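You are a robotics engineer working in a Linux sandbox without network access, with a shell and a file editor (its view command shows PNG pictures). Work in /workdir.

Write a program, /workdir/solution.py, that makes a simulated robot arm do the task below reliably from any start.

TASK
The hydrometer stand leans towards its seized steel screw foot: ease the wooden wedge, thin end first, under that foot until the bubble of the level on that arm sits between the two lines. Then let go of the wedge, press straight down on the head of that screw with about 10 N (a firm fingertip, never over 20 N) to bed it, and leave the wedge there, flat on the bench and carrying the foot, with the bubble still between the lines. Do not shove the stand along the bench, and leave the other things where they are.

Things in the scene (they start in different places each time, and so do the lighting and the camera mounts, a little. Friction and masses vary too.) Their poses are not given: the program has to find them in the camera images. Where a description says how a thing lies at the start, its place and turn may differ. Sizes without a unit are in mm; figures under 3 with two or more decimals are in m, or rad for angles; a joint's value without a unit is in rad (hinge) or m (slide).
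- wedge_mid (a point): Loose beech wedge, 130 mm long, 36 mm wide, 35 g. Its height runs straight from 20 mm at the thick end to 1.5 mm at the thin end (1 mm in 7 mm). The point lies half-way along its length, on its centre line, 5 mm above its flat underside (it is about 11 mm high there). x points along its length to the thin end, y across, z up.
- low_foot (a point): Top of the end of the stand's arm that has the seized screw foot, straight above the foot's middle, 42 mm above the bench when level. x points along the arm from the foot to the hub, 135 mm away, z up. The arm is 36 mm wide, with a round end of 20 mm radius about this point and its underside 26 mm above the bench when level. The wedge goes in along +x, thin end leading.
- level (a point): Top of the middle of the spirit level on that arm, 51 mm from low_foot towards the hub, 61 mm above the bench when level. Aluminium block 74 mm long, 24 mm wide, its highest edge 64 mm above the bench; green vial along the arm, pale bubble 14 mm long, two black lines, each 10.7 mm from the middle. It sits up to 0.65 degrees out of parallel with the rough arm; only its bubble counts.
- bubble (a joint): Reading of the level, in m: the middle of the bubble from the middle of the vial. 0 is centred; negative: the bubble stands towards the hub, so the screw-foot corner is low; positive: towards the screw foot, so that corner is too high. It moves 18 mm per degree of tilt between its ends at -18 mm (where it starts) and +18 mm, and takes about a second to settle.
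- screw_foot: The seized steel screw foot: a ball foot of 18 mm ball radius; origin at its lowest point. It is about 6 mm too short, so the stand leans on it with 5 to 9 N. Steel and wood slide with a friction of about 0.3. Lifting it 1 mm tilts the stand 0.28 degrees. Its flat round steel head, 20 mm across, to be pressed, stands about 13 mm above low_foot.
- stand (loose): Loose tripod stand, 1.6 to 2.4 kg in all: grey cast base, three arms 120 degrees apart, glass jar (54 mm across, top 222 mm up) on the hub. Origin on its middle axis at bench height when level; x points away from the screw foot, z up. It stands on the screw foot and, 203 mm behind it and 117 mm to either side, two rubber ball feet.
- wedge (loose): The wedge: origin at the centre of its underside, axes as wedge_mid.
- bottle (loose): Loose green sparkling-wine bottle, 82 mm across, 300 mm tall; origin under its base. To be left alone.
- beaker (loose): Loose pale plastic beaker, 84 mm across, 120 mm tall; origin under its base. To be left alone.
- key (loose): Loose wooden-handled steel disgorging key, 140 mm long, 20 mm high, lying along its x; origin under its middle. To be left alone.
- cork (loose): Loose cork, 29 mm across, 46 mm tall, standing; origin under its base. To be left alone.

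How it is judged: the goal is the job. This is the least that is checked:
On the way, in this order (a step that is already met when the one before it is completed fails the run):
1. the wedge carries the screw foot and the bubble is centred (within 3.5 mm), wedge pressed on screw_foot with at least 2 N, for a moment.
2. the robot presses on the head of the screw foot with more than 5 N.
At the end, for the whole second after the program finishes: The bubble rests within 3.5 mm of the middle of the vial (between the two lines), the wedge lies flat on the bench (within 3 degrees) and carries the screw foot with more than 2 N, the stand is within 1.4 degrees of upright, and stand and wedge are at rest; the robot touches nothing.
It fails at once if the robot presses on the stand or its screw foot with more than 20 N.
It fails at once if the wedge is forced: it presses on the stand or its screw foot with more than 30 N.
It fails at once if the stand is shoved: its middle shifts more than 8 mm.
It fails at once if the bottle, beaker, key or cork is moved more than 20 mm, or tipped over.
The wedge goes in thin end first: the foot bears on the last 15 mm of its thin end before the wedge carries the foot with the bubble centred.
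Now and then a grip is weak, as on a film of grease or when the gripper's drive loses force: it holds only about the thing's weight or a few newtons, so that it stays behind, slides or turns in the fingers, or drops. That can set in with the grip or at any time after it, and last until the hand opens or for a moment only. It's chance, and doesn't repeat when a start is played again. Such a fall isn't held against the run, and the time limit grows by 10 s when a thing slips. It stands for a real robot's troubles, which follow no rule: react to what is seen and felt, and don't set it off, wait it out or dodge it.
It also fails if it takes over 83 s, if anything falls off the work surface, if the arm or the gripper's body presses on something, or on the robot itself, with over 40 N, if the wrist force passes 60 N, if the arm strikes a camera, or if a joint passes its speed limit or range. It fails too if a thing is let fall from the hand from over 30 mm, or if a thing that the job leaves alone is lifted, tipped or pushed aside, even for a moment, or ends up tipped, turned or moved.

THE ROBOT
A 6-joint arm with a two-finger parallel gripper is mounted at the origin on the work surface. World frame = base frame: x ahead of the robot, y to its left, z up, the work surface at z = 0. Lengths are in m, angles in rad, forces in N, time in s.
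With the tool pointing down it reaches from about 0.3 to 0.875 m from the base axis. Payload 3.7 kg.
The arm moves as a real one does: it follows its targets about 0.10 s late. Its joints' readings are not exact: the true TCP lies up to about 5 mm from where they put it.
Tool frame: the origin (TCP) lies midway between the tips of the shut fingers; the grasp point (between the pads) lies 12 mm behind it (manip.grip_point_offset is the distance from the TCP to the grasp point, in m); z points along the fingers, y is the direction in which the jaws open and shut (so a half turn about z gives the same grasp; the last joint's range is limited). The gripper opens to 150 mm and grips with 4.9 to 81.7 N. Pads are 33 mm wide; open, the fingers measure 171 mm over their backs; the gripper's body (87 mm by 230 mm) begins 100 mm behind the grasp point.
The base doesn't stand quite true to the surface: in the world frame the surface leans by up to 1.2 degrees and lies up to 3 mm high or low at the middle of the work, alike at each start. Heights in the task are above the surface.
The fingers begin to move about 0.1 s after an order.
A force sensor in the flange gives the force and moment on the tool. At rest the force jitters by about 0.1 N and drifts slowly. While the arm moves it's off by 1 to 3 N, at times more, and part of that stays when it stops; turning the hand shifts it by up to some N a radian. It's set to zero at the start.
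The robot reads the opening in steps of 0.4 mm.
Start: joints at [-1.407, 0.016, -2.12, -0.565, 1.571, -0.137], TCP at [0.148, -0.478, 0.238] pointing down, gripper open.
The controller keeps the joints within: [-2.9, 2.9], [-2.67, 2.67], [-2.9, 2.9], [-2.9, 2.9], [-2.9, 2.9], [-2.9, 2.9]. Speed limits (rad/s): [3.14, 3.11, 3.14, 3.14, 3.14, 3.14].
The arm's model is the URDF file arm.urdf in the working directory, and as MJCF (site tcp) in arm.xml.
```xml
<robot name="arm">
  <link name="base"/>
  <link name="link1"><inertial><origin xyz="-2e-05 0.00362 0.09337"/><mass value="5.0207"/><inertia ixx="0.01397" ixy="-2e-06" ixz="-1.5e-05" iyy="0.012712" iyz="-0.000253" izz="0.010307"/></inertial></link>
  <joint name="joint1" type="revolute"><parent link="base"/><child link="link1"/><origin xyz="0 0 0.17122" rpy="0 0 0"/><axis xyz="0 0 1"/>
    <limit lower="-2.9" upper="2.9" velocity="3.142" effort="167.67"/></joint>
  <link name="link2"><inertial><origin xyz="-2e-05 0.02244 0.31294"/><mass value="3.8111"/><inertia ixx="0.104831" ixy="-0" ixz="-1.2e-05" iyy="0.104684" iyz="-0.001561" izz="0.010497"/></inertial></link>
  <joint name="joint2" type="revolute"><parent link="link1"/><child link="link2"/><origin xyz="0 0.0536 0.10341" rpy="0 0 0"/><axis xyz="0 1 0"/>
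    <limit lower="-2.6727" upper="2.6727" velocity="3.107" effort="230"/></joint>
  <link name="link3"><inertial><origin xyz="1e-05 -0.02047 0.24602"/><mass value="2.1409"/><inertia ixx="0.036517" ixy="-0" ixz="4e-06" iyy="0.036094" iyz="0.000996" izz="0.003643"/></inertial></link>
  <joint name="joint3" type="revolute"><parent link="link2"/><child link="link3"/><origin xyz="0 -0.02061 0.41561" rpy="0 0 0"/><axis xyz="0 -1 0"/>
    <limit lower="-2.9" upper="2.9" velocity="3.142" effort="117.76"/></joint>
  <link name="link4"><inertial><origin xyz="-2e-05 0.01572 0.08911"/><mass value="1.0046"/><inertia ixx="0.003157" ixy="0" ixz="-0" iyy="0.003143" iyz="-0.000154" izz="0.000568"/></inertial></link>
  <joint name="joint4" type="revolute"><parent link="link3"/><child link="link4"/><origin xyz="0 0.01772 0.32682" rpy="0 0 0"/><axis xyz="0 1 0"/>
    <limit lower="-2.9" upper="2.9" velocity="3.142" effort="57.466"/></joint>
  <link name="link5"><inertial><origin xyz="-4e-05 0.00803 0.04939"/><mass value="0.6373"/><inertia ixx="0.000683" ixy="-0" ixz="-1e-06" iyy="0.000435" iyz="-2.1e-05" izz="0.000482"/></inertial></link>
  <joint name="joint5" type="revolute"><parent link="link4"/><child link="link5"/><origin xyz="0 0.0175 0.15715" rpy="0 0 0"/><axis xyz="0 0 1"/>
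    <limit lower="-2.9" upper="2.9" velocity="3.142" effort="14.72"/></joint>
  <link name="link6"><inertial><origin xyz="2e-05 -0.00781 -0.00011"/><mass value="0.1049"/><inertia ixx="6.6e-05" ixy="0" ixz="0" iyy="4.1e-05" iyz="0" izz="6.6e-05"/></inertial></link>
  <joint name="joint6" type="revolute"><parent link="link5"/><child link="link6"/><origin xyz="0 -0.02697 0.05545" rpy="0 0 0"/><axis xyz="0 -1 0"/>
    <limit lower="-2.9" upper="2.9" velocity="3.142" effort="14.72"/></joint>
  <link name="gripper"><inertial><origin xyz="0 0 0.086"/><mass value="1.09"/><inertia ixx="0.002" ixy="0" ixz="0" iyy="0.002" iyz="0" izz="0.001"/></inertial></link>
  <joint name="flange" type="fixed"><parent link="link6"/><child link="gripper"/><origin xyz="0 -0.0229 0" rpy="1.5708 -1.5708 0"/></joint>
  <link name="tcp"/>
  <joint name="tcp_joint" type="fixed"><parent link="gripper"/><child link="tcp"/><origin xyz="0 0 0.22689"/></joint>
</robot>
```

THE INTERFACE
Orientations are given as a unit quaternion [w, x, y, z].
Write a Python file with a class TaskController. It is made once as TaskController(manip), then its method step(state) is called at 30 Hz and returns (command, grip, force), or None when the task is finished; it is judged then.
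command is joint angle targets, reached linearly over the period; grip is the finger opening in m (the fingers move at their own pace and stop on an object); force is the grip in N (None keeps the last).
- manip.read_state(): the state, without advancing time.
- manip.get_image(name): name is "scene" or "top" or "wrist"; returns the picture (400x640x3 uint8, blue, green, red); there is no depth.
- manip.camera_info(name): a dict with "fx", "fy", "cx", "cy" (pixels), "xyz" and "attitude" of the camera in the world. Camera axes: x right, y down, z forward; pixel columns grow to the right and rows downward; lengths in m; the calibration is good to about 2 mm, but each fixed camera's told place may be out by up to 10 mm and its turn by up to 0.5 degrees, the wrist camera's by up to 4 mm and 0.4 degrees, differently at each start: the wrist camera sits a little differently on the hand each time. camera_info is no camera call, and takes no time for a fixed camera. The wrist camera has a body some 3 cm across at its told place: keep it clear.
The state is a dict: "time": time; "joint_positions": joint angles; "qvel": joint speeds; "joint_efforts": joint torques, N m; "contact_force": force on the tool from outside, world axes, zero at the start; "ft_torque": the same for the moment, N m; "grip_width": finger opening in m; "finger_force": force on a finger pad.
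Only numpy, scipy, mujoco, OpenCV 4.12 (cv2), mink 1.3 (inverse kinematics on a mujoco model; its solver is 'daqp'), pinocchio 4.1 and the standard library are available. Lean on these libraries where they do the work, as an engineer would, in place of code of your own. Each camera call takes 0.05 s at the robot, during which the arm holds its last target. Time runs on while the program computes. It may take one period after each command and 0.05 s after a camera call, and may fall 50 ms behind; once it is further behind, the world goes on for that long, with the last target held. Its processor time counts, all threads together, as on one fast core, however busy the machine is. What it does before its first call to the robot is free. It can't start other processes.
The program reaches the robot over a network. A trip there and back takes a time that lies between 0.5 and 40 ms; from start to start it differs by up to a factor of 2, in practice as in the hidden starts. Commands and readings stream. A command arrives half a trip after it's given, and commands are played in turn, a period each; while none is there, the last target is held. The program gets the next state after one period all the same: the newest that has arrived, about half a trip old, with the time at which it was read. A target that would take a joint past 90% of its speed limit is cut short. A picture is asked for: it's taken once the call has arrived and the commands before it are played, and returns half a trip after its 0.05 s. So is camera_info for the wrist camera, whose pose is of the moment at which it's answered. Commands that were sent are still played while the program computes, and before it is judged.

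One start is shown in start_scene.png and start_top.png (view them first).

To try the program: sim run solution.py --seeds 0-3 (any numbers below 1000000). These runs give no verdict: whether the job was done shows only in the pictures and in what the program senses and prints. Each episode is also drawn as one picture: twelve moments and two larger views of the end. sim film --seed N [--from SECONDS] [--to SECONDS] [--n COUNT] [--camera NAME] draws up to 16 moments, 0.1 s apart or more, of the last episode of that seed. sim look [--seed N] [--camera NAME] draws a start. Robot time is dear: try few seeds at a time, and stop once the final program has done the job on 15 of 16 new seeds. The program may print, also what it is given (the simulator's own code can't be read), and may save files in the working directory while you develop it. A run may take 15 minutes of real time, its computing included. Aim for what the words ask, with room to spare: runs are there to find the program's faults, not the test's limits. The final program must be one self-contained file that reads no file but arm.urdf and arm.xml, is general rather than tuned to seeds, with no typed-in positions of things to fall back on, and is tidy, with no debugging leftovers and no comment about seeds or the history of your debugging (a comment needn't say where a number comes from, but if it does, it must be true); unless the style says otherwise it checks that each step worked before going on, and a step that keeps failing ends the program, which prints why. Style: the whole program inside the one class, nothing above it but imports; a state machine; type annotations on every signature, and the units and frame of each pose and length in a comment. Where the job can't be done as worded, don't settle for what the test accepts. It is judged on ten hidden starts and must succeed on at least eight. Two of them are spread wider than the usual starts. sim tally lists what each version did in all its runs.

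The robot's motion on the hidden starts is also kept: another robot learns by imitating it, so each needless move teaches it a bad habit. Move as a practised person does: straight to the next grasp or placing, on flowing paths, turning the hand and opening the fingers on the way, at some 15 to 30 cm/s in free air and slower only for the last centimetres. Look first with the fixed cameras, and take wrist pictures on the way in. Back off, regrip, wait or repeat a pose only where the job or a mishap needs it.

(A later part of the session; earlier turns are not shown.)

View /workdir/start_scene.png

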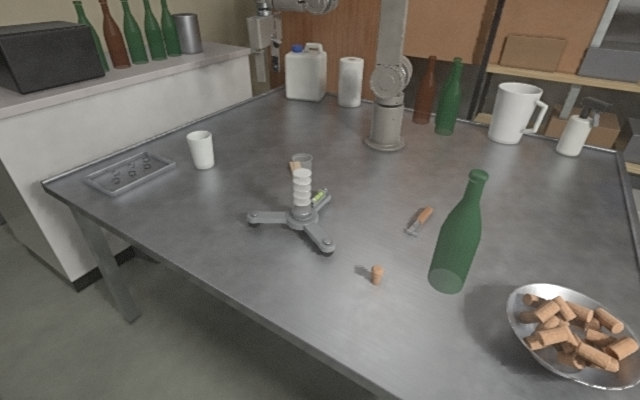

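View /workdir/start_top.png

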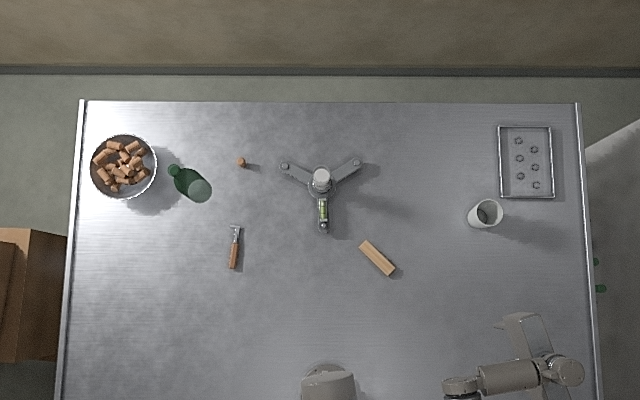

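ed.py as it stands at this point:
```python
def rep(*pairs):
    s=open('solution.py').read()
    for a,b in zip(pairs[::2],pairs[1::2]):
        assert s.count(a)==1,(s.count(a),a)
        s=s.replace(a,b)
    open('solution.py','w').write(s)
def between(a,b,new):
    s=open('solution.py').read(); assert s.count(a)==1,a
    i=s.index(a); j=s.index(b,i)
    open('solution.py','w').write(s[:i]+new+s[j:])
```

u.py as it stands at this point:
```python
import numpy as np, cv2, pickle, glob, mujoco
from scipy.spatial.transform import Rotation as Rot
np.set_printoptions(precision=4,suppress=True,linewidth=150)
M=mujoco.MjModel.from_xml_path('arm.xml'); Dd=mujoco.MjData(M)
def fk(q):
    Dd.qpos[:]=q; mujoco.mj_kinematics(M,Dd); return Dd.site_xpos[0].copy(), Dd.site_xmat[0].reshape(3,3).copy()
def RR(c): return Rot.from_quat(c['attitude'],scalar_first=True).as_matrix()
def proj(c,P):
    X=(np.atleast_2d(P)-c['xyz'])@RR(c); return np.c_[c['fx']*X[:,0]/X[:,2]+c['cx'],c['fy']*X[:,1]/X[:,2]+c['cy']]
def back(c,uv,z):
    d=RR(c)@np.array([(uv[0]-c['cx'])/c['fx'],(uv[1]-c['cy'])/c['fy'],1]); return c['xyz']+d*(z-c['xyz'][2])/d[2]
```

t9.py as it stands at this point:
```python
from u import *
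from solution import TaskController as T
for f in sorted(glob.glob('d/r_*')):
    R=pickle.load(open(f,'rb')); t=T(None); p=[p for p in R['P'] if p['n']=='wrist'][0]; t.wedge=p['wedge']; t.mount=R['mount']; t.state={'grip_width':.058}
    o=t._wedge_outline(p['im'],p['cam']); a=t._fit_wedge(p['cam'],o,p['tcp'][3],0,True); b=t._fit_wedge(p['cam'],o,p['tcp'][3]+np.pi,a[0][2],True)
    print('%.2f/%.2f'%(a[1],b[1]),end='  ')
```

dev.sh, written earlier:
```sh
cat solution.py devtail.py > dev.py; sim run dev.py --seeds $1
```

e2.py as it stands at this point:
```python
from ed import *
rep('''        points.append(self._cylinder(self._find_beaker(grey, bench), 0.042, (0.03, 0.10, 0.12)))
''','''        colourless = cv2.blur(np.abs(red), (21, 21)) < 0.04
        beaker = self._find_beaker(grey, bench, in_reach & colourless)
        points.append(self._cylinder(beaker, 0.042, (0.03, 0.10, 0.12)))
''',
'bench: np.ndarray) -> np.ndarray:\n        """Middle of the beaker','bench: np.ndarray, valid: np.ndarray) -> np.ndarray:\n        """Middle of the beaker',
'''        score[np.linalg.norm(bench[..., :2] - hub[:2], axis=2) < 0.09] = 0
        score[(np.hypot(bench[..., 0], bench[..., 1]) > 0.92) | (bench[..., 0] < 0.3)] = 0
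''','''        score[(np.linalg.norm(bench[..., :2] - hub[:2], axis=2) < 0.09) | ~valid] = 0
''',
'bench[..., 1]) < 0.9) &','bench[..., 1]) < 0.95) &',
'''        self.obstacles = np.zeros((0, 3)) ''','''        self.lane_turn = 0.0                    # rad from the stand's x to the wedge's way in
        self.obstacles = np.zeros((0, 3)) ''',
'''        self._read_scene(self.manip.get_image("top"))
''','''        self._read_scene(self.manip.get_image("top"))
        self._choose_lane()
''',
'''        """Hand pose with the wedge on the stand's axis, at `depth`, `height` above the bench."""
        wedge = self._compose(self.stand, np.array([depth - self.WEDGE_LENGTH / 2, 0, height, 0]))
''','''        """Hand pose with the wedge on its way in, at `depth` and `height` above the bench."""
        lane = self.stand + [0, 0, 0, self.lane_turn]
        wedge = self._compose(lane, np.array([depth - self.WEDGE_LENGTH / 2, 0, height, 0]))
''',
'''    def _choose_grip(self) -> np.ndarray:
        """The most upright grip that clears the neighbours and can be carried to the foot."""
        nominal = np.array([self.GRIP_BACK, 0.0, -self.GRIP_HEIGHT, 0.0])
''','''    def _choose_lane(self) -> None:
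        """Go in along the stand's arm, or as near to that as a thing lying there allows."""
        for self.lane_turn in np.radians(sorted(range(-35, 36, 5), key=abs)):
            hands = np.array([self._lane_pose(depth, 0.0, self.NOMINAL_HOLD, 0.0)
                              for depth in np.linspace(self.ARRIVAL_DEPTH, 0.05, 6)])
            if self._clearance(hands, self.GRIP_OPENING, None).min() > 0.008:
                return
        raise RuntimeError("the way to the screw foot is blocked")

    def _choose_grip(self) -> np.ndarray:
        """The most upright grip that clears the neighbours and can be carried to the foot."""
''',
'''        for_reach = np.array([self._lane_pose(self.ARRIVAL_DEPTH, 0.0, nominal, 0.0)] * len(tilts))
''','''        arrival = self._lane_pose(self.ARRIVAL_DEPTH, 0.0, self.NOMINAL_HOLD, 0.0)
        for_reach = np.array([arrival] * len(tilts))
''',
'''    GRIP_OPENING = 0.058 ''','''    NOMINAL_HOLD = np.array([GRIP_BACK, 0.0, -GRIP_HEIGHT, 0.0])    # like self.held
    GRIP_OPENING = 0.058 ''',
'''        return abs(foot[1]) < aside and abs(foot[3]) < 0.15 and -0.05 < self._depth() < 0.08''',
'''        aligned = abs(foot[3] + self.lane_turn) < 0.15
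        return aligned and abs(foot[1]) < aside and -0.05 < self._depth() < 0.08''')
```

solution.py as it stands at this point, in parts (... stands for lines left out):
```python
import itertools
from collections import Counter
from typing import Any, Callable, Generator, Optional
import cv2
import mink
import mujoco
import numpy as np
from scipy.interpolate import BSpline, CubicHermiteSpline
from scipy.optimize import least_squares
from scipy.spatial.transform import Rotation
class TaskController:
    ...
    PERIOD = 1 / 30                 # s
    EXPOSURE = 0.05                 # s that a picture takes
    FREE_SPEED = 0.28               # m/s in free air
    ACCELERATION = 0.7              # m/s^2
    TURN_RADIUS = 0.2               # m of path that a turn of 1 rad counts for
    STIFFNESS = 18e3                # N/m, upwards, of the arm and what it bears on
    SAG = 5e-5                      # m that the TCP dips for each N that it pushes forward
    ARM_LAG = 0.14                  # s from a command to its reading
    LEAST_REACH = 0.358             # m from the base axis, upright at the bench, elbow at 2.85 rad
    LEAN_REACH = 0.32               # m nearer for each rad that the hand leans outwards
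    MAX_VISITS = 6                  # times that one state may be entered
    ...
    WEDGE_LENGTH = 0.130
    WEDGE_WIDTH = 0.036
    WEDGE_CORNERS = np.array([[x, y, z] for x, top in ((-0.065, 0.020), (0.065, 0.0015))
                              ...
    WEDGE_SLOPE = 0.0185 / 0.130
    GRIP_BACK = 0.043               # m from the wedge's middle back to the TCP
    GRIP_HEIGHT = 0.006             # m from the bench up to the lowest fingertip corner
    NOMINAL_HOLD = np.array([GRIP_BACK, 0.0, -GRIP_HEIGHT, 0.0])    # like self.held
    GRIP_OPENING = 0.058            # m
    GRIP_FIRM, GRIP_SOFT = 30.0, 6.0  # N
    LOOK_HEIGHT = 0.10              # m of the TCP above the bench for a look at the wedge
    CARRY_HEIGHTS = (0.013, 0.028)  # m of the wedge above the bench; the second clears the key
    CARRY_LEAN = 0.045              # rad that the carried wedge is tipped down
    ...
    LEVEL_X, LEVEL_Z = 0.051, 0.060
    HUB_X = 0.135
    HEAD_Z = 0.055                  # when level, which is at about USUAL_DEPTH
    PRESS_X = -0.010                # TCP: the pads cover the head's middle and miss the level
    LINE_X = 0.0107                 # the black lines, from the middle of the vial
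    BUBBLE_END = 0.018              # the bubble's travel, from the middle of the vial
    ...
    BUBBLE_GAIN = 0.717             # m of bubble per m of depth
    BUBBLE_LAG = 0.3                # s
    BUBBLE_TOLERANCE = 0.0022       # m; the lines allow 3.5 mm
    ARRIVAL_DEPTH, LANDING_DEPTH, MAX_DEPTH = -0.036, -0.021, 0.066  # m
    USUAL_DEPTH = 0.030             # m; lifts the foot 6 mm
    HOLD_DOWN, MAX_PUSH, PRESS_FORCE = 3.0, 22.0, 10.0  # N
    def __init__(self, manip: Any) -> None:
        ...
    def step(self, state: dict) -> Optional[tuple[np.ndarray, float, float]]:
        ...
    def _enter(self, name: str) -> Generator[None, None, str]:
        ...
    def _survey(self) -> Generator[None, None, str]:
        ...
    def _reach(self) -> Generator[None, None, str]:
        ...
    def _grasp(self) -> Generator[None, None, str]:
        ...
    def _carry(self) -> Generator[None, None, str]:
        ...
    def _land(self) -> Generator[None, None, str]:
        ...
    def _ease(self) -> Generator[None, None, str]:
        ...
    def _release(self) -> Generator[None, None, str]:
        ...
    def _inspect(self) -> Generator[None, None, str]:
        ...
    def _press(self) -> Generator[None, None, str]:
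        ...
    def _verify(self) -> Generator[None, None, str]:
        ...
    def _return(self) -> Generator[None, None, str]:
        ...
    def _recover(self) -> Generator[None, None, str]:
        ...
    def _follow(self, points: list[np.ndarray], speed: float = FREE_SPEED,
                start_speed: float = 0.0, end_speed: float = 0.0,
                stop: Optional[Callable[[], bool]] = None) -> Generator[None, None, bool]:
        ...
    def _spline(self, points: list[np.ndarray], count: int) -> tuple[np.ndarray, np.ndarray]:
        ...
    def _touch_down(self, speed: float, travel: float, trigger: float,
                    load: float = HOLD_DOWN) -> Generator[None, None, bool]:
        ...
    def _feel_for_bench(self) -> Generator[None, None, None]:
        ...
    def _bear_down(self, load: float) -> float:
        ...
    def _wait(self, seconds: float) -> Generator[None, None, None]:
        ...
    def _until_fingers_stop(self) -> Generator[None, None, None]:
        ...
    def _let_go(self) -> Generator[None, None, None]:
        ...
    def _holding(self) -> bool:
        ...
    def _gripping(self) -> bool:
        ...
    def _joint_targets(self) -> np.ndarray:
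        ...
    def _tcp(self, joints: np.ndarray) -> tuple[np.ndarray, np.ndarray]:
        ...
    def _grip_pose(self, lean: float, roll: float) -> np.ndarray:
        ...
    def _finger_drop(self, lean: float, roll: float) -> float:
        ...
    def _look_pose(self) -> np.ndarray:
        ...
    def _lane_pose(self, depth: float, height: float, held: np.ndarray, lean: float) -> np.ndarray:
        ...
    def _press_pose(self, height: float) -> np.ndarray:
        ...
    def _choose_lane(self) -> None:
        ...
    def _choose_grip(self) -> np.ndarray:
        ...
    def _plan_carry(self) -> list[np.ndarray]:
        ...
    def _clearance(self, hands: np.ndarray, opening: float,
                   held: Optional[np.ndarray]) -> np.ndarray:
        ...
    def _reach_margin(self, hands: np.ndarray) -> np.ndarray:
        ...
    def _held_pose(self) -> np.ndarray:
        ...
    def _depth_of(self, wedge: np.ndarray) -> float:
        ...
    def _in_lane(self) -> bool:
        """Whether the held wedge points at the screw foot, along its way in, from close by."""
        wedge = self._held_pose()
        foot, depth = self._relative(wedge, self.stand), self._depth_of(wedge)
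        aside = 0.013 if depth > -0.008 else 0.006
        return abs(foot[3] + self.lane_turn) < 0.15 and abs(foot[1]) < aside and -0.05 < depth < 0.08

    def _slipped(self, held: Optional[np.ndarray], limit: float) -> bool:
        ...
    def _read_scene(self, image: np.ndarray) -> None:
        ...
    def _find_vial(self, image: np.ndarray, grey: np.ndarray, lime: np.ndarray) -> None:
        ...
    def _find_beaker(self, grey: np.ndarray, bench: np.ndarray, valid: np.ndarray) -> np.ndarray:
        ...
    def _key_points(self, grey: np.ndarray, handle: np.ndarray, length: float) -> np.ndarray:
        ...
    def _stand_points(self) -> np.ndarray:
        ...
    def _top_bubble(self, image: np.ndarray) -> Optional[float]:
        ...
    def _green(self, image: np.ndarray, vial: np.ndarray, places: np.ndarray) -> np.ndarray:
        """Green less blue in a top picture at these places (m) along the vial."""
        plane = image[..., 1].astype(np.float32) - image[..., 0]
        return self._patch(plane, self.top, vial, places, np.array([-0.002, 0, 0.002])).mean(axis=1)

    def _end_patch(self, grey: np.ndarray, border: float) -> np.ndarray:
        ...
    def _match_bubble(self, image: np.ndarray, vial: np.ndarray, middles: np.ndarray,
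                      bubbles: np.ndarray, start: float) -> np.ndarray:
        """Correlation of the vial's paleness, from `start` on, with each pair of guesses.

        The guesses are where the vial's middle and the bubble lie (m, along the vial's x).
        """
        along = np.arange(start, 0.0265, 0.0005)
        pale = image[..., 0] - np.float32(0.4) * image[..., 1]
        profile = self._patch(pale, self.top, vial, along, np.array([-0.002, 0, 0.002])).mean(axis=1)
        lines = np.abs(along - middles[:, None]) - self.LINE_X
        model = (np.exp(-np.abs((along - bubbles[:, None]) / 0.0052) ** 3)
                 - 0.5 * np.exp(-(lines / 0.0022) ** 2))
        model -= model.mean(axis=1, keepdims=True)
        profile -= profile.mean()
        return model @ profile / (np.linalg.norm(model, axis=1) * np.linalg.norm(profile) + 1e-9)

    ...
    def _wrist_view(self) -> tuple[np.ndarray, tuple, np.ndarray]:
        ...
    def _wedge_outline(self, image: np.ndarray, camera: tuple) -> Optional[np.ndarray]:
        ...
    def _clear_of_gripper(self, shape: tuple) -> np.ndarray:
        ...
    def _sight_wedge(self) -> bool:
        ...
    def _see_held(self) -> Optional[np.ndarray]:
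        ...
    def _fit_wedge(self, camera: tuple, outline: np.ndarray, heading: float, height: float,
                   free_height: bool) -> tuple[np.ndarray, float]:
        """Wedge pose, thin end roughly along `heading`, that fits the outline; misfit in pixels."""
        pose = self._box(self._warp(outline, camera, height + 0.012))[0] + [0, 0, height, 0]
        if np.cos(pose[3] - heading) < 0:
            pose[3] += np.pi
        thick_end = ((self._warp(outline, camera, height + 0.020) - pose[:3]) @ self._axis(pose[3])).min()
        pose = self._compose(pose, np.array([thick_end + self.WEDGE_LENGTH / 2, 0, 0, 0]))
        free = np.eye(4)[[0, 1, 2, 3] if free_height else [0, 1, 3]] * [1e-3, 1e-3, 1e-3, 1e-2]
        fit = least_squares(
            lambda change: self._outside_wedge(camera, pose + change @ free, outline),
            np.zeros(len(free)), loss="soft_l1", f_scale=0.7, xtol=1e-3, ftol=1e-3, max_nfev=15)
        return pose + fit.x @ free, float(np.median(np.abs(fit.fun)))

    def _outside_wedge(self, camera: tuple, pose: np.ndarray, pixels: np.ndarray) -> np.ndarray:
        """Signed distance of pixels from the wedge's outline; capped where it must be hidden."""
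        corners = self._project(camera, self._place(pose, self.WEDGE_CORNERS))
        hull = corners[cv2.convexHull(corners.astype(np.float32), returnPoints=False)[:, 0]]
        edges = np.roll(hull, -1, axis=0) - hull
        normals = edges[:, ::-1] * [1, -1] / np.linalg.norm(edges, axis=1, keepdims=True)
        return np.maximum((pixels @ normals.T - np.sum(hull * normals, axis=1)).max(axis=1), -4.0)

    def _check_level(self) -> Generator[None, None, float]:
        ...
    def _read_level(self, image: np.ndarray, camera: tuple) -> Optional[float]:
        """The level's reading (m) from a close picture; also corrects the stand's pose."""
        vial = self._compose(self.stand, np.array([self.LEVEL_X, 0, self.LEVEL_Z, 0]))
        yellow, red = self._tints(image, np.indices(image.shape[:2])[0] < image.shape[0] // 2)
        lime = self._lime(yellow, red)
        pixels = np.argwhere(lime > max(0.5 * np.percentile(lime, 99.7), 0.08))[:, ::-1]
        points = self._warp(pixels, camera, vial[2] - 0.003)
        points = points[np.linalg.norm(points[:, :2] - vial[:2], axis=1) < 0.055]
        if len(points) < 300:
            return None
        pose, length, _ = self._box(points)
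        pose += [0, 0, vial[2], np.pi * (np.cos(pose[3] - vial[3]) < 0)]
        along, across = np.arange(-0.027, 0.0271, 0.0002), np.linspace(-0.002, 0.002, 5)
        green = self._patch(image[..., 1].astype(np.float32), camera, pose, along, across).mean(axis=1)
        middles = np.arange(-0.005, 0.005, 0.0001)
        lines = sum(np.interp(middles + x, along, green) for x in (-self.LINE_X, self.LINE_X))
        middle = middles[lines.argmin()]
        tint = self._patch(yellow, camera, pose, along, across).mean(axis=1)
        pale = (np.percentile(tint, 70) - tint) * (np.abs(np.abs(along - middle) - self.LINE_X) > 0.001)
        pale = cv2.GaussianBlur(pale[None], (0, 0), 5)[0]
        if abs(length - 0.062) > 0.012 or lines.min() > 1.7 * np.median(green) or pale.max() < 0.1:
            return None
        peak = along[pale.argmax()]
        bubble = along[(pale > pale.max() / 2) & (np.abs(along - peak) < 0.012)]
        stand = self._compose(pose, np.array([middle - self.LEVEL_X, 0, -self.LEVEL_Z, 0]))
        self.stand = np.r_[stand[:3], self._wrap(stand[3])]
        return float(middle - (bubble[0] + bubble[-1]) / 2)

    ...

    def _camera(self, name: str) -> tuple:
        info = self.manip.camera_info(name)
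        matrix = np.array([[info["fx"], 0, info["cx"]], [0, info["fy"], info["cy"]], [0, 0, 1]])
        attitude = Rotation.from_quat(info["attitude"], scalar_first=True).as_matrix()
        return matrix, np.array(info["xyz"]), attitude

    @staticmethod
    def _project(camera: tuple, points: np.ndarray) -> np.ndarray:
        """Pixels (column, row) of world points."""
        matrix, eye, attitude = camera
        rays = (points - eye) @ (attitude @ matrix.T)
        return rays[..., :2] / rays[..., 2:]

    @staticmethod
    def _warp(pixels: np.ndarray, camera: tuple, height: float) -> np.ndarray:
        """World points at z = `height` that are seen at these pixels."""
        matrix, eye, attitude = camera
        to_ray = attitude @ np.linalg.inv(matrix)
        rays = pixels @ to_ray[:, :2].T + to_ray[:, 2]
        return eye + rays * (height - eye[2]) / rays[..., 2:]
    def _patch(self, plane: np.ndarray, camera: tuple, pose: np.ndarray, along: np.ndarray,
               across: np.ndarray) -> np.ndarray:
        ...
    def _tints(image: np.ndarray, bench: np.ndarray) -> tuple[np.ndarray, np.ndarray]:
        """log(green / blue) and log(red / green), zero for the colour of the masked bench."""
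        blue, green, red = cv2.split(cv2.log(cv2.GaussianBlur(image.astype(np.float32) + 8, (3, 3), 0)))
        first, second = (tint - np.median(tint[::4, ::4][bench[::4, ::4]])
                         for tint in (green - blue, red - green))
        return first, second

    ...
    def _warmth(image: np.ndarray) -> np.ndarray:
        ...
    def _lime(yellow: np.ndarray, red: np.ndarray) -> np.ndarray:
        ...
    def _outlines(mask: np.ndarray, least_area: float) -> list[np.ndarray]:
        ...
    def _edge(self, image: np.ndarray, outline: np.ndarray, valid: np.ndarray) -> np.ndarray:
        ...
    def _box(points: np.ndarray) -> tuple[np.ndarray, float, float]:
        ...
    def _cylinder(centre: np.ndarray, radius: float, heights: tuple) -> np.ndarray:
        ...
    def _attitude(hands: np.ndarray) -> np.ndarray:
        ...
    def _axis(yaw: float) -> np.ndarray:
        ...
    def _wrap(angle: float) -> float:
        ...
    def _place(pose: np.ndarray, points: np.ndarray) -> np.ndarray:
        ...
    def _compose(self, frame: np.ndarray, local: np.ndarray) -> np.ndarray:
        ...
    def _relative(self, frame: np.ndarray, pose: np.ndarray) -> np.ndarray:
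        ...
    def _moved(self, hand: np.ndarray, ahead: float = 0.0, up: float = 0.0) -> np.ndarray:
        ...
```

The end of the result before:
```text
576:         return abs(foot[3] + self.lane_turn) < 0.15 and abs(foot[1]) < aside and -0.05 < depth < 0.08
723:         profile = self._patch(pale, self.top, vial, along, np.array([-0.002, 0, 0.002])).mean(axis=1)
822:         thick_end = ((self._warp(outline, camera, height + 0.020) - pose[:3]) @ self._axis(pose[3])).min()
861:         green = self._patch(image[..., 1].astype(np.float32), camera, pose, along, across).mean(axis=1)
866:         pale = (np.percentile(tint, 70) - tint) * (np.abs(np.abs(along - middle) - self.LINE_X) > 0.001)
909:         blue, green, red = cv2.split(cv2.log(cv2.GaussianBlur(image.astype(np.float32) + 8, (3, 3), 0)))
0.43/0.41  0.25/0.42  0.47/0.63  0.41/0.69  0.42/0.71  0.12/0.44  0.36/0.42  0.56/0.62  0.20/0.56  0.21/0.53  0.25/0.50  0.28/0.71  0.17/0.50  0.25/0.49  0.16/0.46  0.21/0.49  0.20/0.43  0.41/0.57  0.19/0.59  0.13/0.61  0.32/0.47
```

```bash
cd /workdir; cp solution.py prev.py; cat > e16.py <<'E'
from ed import *
between('        thick_end = ((self._warp','    def _outside_wedge','''        tops = self._warp(outline, camera, height + 0.020) - pose[:3]
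        thick_end = (tops @ self._axis(pose[3])).min()
        pose = self._compose(pose, np.array([thick_end + self.WEDGE_LENGTH / 2, 0, 0, 0]))
        free = np.eye(4)[[0, 1, 2, 3] if free_height else [0, 1, 3]] * [1e-3, 1e-3, 1e-3, 1e-2]
        fit = least_squares(    # the last unknown is how far colour bleeds past the edge, in pixels
            lambda x: np.r_[self._outside_wedge(camera, pose + x[:-1] @ free, outline), 0] - x[-1],
            np.zeros(len(free) + 1), loss="soft_l1", f_scale=0.7, xtol=1e-3, ftol=1e-3, max_nfev=15)
        return pose + fit.x[:-1] @ free, float(np.median(np.abs(fit.fun)) + max(abs(fit.x[-1]) - 1, 0))

''')
rep('''        return pose + fit.x[:-1] @ free, float(np.median(np.abs(fit.fun)) + max(abs(fit.x[-1]) - 1, 0))
''','''        misfit = np.median(np.abs(fit.fun)) + max(abs(fit.x[-1]) - 1.0, 0.0)
        return pose + fit.x[:-1] @ free, float(misfit)
''',
'''        return abs(foot[3] + self.lane_turn) < 0.15 and abs''','''        aligned = abs(foot[3] + self.lane_turn) < 0.15
        return aligned and abs''',
'''        profile = self._patch(pale, self.top, vial, along, np.array([-0.002, 0, 0.002])).mean(axis=1)
''','''        profile = self._vial_profile(pale, self.top, vial, along)
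''',
'''        return self._patch(plane, self.top, vial, places, np.array([-0.002, 0, 0.002])).mean(axis=1)
''','''        return self._vial_profile(plane, self.top, vial, places)
''',
'''        along, across = np.arange(-0.027, 0.0271, 0.0002), np.linspace(-0.002, 0.002, 5)
        green = self._patch(image[..., 1].astype(np.float32), camera, pose, along, across).mean(axis=1)
''','''        along = np.arange(-0.027, 0.0271, 0.0002)
        green = self._vial_profile(image[..., 1].astype(np.float32), camera, pose, along)
''',
'''        tint = self._patch(yellow, camera, pose, along, across).mean(axis=1)
        pale = (np.percentile(tint, 70) - tint) * (np.abs(np.abs(along - middle) - self.LINE_X) > 0.001)
''','''        tint = self._vial_profile(yellow, camera, pose, along)
        off_lines = np.abs(np.abs(along - middle) - self.LINE_X) > 0.001
        pale = (np.percentile(tint, 70) - tint) * off_lines
''',
'''    @staticmethod
    def _tints''','''    def _vial_profile(self, plane: np.ndarray, camera: tuple, vial: np.ndarray,
                      along: np.ndarray) -> np.ndarray:
        """An image plane along the crest of the vial, at these places (m) from its middle."""
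        return self._patch(plane, camera, vial, along, np.linspace(-0.002, 0.002, 5)).mean(axis=1)

    @staticmethod
    def _tints''',
'''        blue, green, red = cv2.split(cv2.log(cv2.GaussianBlur(image.astype(np.float32) + 8, (3, 3), 0)))
''','''        smooth = cv2.GaussianBlur(image.astype(np.float32) + 8, (3, 3), 0)
        blue, green, red = cv2.split(cv2.log(smooth))
''')
E
python3 e16.py; cat > t9.py <<'E'
from u import *
import solution, prev
for T in (prev.TaskController,solution.TaskController):
  Z=[];W=[]
  for f in sorted(glob.glob('d/r_*')):
    R=pickle.load(open(f,'rb')); t=T(None); t.top=R['top']; t._read_scene(R['P'][0]['im']); w0=t.wedge; p=[p for p in R['P'] if p['n']=='wrist'][0]; t.mount=R['mount']; t.state={'grip_width':.058}
    o=t._wedge_outline(p['im'],p['cam']); a=t._fit_wedge(p['cam'],o,p['tcp'][3],0,True); b=t._fit_wedge(p['cam'],o,p['tcp'][3]+np.pi,a[0][2],True)
    print('%.2f/%.2f'%(a[1],b[1]),end='  '); Z.append(a[0][2]*1e3)
    l=[p for p in R['P'] if p['state']=='press' or p['state']=='verify']
    if l: W.append(t._relative(t.stand+np.r_[(a[0]-w0)[:3],0],l[0]['stand'])[:2]*1e3)
  print('\n',np.round(Z,1),np.mean(Z),np.std(Z),np.mean(W,0),np.std(W,0),np.abs(W).max(0))
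T=solution.TaskController
for f in sorted(glob.glob('d/r_*')):
    R=pickle.load(open(f,'rb')); t=T(None); t.mount=R['mount']; t.state={'grip_width':.058}
    for p in R['P']:
        if p['state']=='recover':
            t.wedge=p['wedge']; o=t._wedge_outline(p['im'],p['cam'])
            if o is not None: a=t._fit_wedge(p['cam'],o,p['tcp'][3],t.wedge[2],False); print(f,t._relative(p['tcp'],a[0]),round(a[1],2))
        if p['state'] in('inspect','verify'):
            t.stand=p['stand']; b=t._read_level(p['im'],p['cam']); assert abs(b-p['b'])<5e-4
E
python3 t9.py;  awk 'length>100{print FNR": "$0}' solution.py; OMP_NUM_THREADS=1 python3 t3.py 183 219 21 | grep -E '^(bub|syaw|wyaw|by|[0-9])'
```

```text
0.43/0.41  0.25/0.42  0.47/0.63  0.41/0.69  0.42/0.71  0.12/0.44  0.36/0.42  0.56/0.62  0.20/0.56  0.21/0.53  0.25/0.50  0.28/0.71  0.17/0.50  0.25/0.49  0.16/0.46  0.21/0.49  0.20/0.43  0.41/0.57  0.19/0.59  0.13/0.61  0.32/0.47  
 [-3.9 -5.5 -8.2 -4.5 -7.3 -6.9 -5.1 -4.8 -5.6 -4.8 -4.  -2.8 -3.8 -2.   0.6 -5.  -4.2 -2.4 -1.6 -0.2 -4.5] -4.126261200687304 2.132297541439495 [ 2.2442 -0.6791] [2.1313 3.5863] [ 7.0039 12.6701]
0.15/0.41  0.26/0.51  3.00/3.00  0.26/0.68  3.00/3.00  0.13/0.43  0.18/0.40  0.14/0.57  0.13/0.57  0.17/0.54  0.15/0.31  0.16/0.67  0.16/0.60  0.14/0.50  3.00/3.00  0.13/0.55  0.13/0.45  0.26/0.60  0.14/0.65  3.00/3.00  0.14/0.54  
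 [ -8.1  -7.2  46.1  -7.5  46.   -6.7  -8.4 -10.2  -7.7  -6.8  -6.   -5.2  -4.7  -4.4  47.5  -6.2  -5.9  -6.2  -3.3  47.5  -7. ] 3.5979620594606794 20.982604134514425 [ 0.4975 -0.5117] [4.4365 4.4604] [10.9361 12.6572]
d/r_265062.pk [ 0.0419  0.0111 -0.0275  0.0034] 0.37
d/r_265062.pk [ 0.0412  0.011  -0.101   0.0047] 0.33
d/r_277515.pk [ 0.0433  0.0205 -0.1004 -0.125 ] 0.13
d/r_284000.pk [ 0.0377 -0.0029 -0.0063 -0.007 ] 0.57
d/r_301998.pk [ 0.0382  0.0005 -0.0055  0.0044] 0.62
d/r_303049.pk [ 0.0215 -0.1465 -0.1012 -0.3384] 0.13
d/r_303049.pk [ 0.0432 -0.0003 -0.0008 -0.0064] 0.34
d/r_305292.pk [ 0.045  -0.0011 -0.0215  0.0239] 0.47
d/r_308159.pk [ 0.0262  0.0349 -0.1007 -0.015 ] 0.23
183 the way to the screw foot is blocked
219 the way to the screw foot is blocked
bub [-0.0196 -0.0192 -0.019  -0.0184 -0.018  -0.0178 -0.0176] [189.  84. 248. 212. 124. 175.] [-0.0196 -0.0194 -0.0194 -0.0192 -0.0192 -0.0192]
syaw [-0.7842 -0.649  -0.413  -0.0366  0.3747  0.5489  0.7359] [ 15. 199.  52. 192. 144.  79.] [-0.7842 -0.7268 -0.7244 -0.7207 -0.6722 -0.6541]
wyaw [-1.1023 -0.7335 -0.5341  0.0128  0.5923  0.761   0.9198] [179. 147. 230. 195.   9.  40.] [-1.1023 -0.853  -0.8508 -0.8494 -0.8077 -0.7363]
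by [-0.5443 -0.5335 -0.5183 -0.4856 -0.4516 -0.4345 -0.4205] [ 81. 231. 209. 220.  35. 141.] [-0.5443 -0.5396 -0.5346 -0.5342 -0.5342 -0.5336]
```

```bash
cd /workdir; cat > e17.py <<'E'
from ed import *
between('        fit = least_squares(','    def _outside_wedge','''        fit = least_squares(
            lambda change: self._outside_wedge(camera, pose + change @ free, outline),
            np.zeros(len(free)), loss="soft_l1", f_scale=0.7, xtol=1e-3, ftol=1e-3, max_nfev=15)
        bleed = np.clip(np.median(fit.fun), -0.7, 0.7)  # pixels that colour spreads past the edge
        return pose + fit.x @ free, float(np.median(np.abs(fit.fun - bleed)))

''')
E
python3 e17.py; python3 t9.py | tail -n +3; awk 'length>100{print FNR": "$0}' solution.py; python3 -m pyflakes solution.py 2>/dev/null
```

```text
0.22/0.45  0.26/0.44  0.28/0.58  0.35/0.70  0.28/0.67  0.12/0.45  0.31/0.42  0.21/0.61  0.18/0.53  0.17/0.58  0.19/0.53  0.23/0.70  0.15/0.56  0.22/0.49  0.16/0.42  0.15/0.50  0.19/0.42  0.39/0.49  0.16/0.56  0.14/0.61  0.17/0.54  
 [-3.9 -5.5 -8.2 -4.5 -7.3 -6.9 -5.1 -4.8 -5.6 -4.8 -4.  -2.8 -3.8 -2.   0.6 -5.  -4.2 -2.4 -1.6 -0.2 -4.5] -4.126261200687304 2.132297541439495 [ 2.2642 -0.6791] [2.131  3.5863] [ 7.0039 12.6701]
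d/r_265062.pk [ 0.0419  0.0111 -0.0275  0.0037] 0.38
d/r_265062.pk [ 0.0413  0.011  -0.101   0.0047] 0.24
d/r_277515.pk [ 0.0433  0.0205 -0.1004 -0.1247] 0.12
d/r_284000.pk [ 0.0373 -0.0026 -0.0063 -0.0075] 0.72
d/r_301998.pk [ 0.0381  0.0005 -0.0055  0.0047] 0.64
d/r_303049.pk [ 0.0216 -0.1466 -0.1012 -0.3383] 0.12
d/r_303049.pk [ 0.0432 -0.0003 -0.0008 -0.006 ] 0.33
d/r_305292.pk [ 0.045  -0.001  -0.0215  0.0242] 0.48
d/r_308159.pk [ 0.029   0.0349 -0.1007 -0.0171] 0.19
```

```bash
cd /workdir; sim run solution.py --seeds 1000-1015
```

```text
seed 1000: ran (21.15 s, 0.07 s of it while the program computed)
  peaks (forces smoothed over 0.04 s; joint_speed as a share of its limit): {'wrist_N': 19.31, 'joint_speed': 0.33}
  printed:
    The wedge has slipped or is not held well: taking it again.
    Done: the screw is bedded and the bubble is +0.8 mm from centre.
seed 1001: ran (17.96 s, 0.07 s of it while the program computed)
  peaks (forces smoothed over 0.04 s; joint_speed as a share of its limit): {'wrist_N': 12.02, 'joint_speed': 0.25}
  printed:
    Done: the screw is bedded and the bubble is +0.6 mm from centre.
seed 1002: ran (18.9 s, 0.07 s of it while the program computed)
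  peaks (forces smoothed over 0.04 s; joint_speed as a share of its limit): {'wrist_N': 12.91, 'joint_speed': 0.31}
  printed:
    The wedge has slipped or is not held well: taking it again.
    Done: the screw is bedded and the bubble is -0.7 mm from centre.
seed 1003: ran (17.22 s, 0.07 s of it while the program computed)
  peaks (forces smoothed over 0.04 s; joint_speed as a share of its limit): {'wrist_N': 16.4, 'joint_speed': 0.24}
  printed:
    Done: the screw is bedded and the bubble is +0.6 mm from centre.
seed 1004: ran (21.87 s, 0.05 s of it while the program computed)
  peaks (forces smoothed over 0.04 s; joint_speed as a share of its limit): {'wrist_N': 15.49, 'joint_speed': 0.27}
  printed:
    The wedge has slipped or is not held well: taking it again.
    Done: the screw is bedded and the bubble is +1.5 mm from centre.
seed 1005: ran (23.14 s, 0.05 s of it while the program computed)
  peaks (forces smoothed over 0.04 s; joint_speed as a share of its limit): {'wrist_N': 23.96, 'joint_speed': 0.22}
  printed:
    The wedge has slipped or is not held well: taking it again.
    The wedge has slipped or is not held well: taking it again.
    The wedge has slipped or is not held well: taking it again.
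    The wedge has slipped or is not held well: taking it again.
    Stopped: there is no room for the hand at the wedge.
seed 1006: ran (20.84 s, 0.05 s of it while the program computed)
  peaks (forces smoothed over 0.04 s; joint_speed as a share of its limit): {'wrist_N': 13.16, 'joint_speed': 0.27}
  printed:
    Done: the screw is bedded and the bubble is -0.6 mm from centre.
seed 1007: ran (19.86 s, 0.07 s of it while the program computed)
  peaks (forces smoothed over 0.04 s; joint_speed as a share of its limit): {'wrist_N': 19.99, 'joint_speed': 0.24}
  printed:
    Done: the screw is bedded and the bubble is -0.6 mm from centre.
seed 1008: ran (18.74 s, 0.06 s of it while the program computed)
  peaks (forces smoothed over 0.04 s; joint_speed as a share of its limit): {'wrist_N': 11.11, 'joint_speed': 0.36}
  printed:
    Done: the screw is bedded and the bubble is +0.6 mm from centre.
seed 1009: ran (21.62 s, 0.05 s of it while the program computed)
  peaks (forces smoothed over 0.04 s; joint_speed as a share of its limit): {'wrist_N': 27.04, 'joint_speed': 0.23}
  printed:
    The wedge has slipped or is not held well: taking it again.
    Done: the screw is bedded and the bubble is -0.3 mm from centre.
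seed 1010: ran (21.68 s, 0.07 s of it while the program computed)
  peaks (forces smoothed over 0.04 s; joint_speed as a share of its limit): {'wrist_N': 16.25, 'joint_speed': 0.22}
  printed:
    The wedge has slipped or is not held well: taking it again.
    Done: the screw is bedded and the bubble is -0.4 mm from centre.
seed 1011: ran (19.16 s, 0.06 s of it while the program computed)
  peaks (forces smoothed over 0.04 s; joint_speed as a share of its limit): {'wrist_N': 10.91, 'joint_speed': 0.26}
  printed:
    Done: the screw is bedded and the bubble is +1.0 mm from centre.
seed 1012: ran (20.41 s, 0.07 s of it while the program computed)
  peaks (forces smoothed over 0.04 s; joint_speed as a share of its limit): {'wrist_N': 10.82, 'joint_speed': 0.24}
  printed:
    Done: the screw is bedded and the bubble is +0.7 mm from centre.
seed 1013: ran (21.72 s, 0.07 s of it while the program computed)
  peaks (forces smoothed over 0.04 s; joint_speed as a share of its limit): {'wrist_N': 15.69, 'joint_speed': 0.29}
  printed:
    The wedge has slipped or is not held well: taking it again.
    The wedge has slipped or is not held well: taking it again.
    Done: the screw is bedded and the bubble is +0.1 mm from centre.
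seed 1014: ran (19.45 s, 0.07 s of it while the program computed)
  peaks (forces smoothed over 0.04 s; joint_speed as a share of its limit): {'wrist_N': 16.07, 'joint_speed': 0.3}
  printed:
    Done: the screw is bedded and the bubble is -0.3 mm from centre.
seed 1015: ran (18.84 s, 0.05 s of it while the program computed)
  peaks (forces smoothed over 0.04 s; joint_speed as a share of its limit): {'wrist_N': 13.03, 'joint_speed': 0.28}
  printed:
    Done: the screw is bedded and the bubble is -0.1 mm from centre.
seed 1000 drawn, picture: /workdir/pics/film_50_1000.png
seed 1001 drawn, picture: /workdir/pics/film_50_1001.png
seed 1002 drawn, picture: /workdir/pics/film_50_1002.png
seed 1003 drawn, picture: /workdir/pics/film_50_1003.png
seed 1004 drawn, picture: /workdir/pics/film_50_1004.png
seed 1005 drawn, picture: /workdir/pics/film_50_1005.png
seed 1006 drawn, picture: /workdir/pics/film_50_1006.png
seed 1007 drawn, picture: /workdir/pics/film_50_1007.png
seed 1008 drawn, picture: /workdir/pics/film_50_1008.png
seed 1009 drawn, picture: /workdir/pics/film_50_1009.png
seed 1010 drawn, picture: /workdir/pics/film_50_1010.png
seed 1011 drawn, picture: /workdir/pics/film_50_1011.png
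seed 1012 drawn, picture: /workdir/pics/film_50_1012.png
seed 1013 drawn, picture: /workdir/pics/film_50_1013.png
seed 1014 drawn, picture: /workdir/pics/film_50_1014.png
seed 1015 drawn, picture: /workdir/pics/film_50_1015.png
16 run
```

```bash
cd /workdir; for s in 1005 1009 1013 1002 1010; do sh dev.sh $s | grep -v -E 'drawn|^1 run'; done
```

View /workdir/pics/film_50_1005.png

```text
seed 1005: ran (23.17 s, 0.11 s of it while the program computed)
  peaks (forces smoothed over 0.04 s; joint_speed as a share of its limit): {'wrist_N': 24.24, 'joint_speed': 0.23}
  printed:
    The wedge has slipped or is not held well: taking it again.
    The wedge has slipped or is not held well: taking it again.
    The wedge has slipped or is not held well: taking it again.
    The wedge has slipped or is not held well: taking it again.
    Stopped: there is no room for the hand at the wedge.
    reach@0.2 grasp@2.2 recover@5.6 grasp@7.1 recover@10.5 grasp@12.0 recover@15.4 grasp@16.9 recover@20.3 grasp@21.7
    grasp Fz [-2.8 24.4] dFxy 8.3; shove 0 id 298948
seed 1009: ran (19.77 s, 0.11 s of it while the program computed)
  peaks (forces smoothed over 0.04 s; joint_speed as a share of its limit): {'wrist_N': 24.41, 'joint_speed': 0.23}
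  printed:
    carry hand [ 0.5239 -0.2351  0.0053 -0.2088  0.2443  0.    ] held [ 0.0426  0.0007 -0.01    0.    ] wz -0.0046
    ease hand [ 0.2994  0.0552  0.0031 -0.2059  0.2593  0.    ] held [ 0.042   0.0009 -0.01    0.    ] wz -0.0046
    level 0.5 stand fix [ 5.9 -0.9 -0.  -1.9] depth 29.3 aside -1.1
    level 0.1 stand fix [ 0.1  0.1  0.  -2.9] depth 29.2 aside -1.0
    Done: the screw is bedded and the bubble is +0.1 mm from centre.
    reach@0.2 grasp@2.5 H-0.4 carry@3.9 land@6.1 H-0.6 ease@7.8 H-0.4 (8:-18.6) H-0.4 (12:-17.8) (16:-17.0) H-0.4 (21:-13.2) (24:-) (28:-) H-0.4 (31:-) (33:-) (34:-) (35:-) (35:-) H-0.4 release@13.3 inspect@14.6 press@14.6 verify@18.4
    grasp Fz [-0.6  2.6] dFxy 1.6; carry Fz [-0.8  1.4] dFxy 2.3; land Fz [-0.6  7. ] dFxy 1.3; ease Fz [-3.8 27.1] dFxy 11.6; press Fz [-2.1 10.2] dFxy 6.1; headerr -0.6 shove 0.1 id 295485
seed 1013: ran (19.0 s, 0.11 s of it while the program computed)
  peaks (forces smoothed over 0.04 s; joint_speed as a share of its limit): {'wrist_N': 11.03, 'joint_speed': 0.29}
  printed:
    carry hand [ 0.411  -0.3091  0.0019 -0.7303  0.      0.    ] held [ 0.0422  0.0012 -0.006   0.    ] wz -0.0041
    The wedge has slipped or is not held well: taking it again.
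    ease hand [ 0.3541 -0.1416  0.0022  0.0045  0.015   0.    ] held [ 0.0424  0.0011 -0.0062  0.    ] wz -0.0041
    level 0.8 stand fix [  0.4  -1.7   0.  -12.3] depth 42.1 aside -1.2
    level 0.2 stand fix [-0.  -0.2  0.   8.3] depth 42.1 aside -1.3
    Done: the screw is bedded and the bubble is +0.2 mm from centre.
    reach@0.2 grasp@1.9 H-0.8 carry@3.3 land@4.8 H2.2 recover@5.5 grasp@5.9 H-0.6 ease@6.6 H0.2 (6:-18.0) H0.0 (13:-18.2) (17:-17.6) H0.0 (20:-16.4) (24:-15.2) (28:-12.6) H0.0 (31:-10.0) (35:-8.6) (38:-6.2) H0.0 (40:-3.4) (41:-2.4) (42:-0.8) (43:-0.2) H0.0 release@12.7 inspect@13.9 press@13.9 verify@17.6
    grasp Fz [-1.   2.5] dFxy 2.7; carry Fz [-1.5  1.1] dFxy 2.9; land Fz [-1.1  6.1] dFxy 1.8; ease Fz [-0.9  8.4] dFxy 9.3; press Fz [-1.7 10. ] dFxy 5.9; headerr -0.4 shove 0.1 id 306120
seed 1002: ran (18.75 s, 0.09 s of it while the program computed)
  peaks (forces smoothed over 0.04 s; joint_speed as a share of its limit): {'wrist_N': 12.53, 'joint_speed': 0.31}
  printed:
    carry hand [ 0.4006 -0.2076  0.0042 -0.3847  0.      0.    ] held [ 0.0432 -0.0013 -0.006   0.    ] wz -0.0018
    ease hand [ 0.3721  0.0564  0.0039 -0.0589  0.015   0.    ] held [ 0.043  -0.0015 -0.006   0.    ] wz -0.0018
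    level -0.9 stand fix [ 3.1 -4.   0.   0.8] depth 28.9 aside -3.9
    level -1.5 stand fix [-0.3 -0.2  0.   5.2] depth 29.2 aside -4.1
    Done: the screw is bedded and the bubble is -1.5 mm from centre.
    reach@0.2 grasp@2.2 H0.2 carry@3.6 land@5.3 H-0.2 ease@6.6 H-0.2 (5:-18.2) (9:-19.2) H-0.2 (12:-18.8) (16:-17.8) H-0.2 (23:-10.8) (27:-7.2) H-0.2 (30:-2.4) (31:-1.8) (32:-1.4) H0.0 release@11.6 inspect@12.7 press@12.7 verify@17.4
    grasp Fz [-0.9  2.3] dFxy 1.3; carry Fz [-1.7  0.9] dFxy 2.5; land Fz [-0.3  7.7] dFxy 2.2; ease Fz [-0.2 12.7] dFxy 11.2; press Fz [-1.8 10.2] dFxy 5.8; headerr -3.4 shove 0.3 id 282515
seed 1010: ran (20.58 s, 0.11 s of it while the program computed)
  peaks (forces smoothed over 0.04 s; joint_speed as a share of its limit): {'wrist_N': 15.93, 'joint_speed': 0.22}
  printed:
    carry hand [ 0.4352  0.1937 -0.0017  0.6206  0.      0.    ] held [ 0.0432 -0.0023 -0.006   0.    ] wz -0.0077
    ease hand [ 4.943e-01 -6.290e-02  6.000e-04  7.002e-01  1.500e-02  0.000e+00] held [ 0.0432 -0.0025 -0.006   0.    ] wz -0.0054
    level 0.0 stand fix [ 2.3 -0.5 -0.  -3.4] depth 26.5 aside -0.2
    level -0.7 stand fix [-0.9 -0.1  0.  -1.1] depth 27.4 aside -0.3
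    Done: the screw is bedded and the bubble is -0.7 mm from centre.
    reach@0.2 grasp@3.6 H0.2 carry@5.0 land@6.7 H0.0 ease@7.6 H-0.6 (5:-19.0) (8:-17.4) H-0.8 (12:-15.2) (15:-15.4) H-0.8 (23:-9.2) (26:-7.0) H-0.8 (29:-3.4) (30:-0.6) (31:0.6) (31:1.8) (31:2.0) (31:1.2) (30:1.4) (29:1.2) (29:0.2) H-0.6 release@14.2 inspect@15.4 press@15.4 verify@19.2
    grasp Fz [-1.  2.] dFxy 2.0; carry Fz [-1.7  4.4] dFxy 2.0; land Fz [-0.8  7.3] dFxy 2.2; ease Fz [-3.5 13.7] dFxy 11.2; press Fz [-2.1 10.1] dFxy 6.1; headerr 0.8 shove 0.0 id 290603
```

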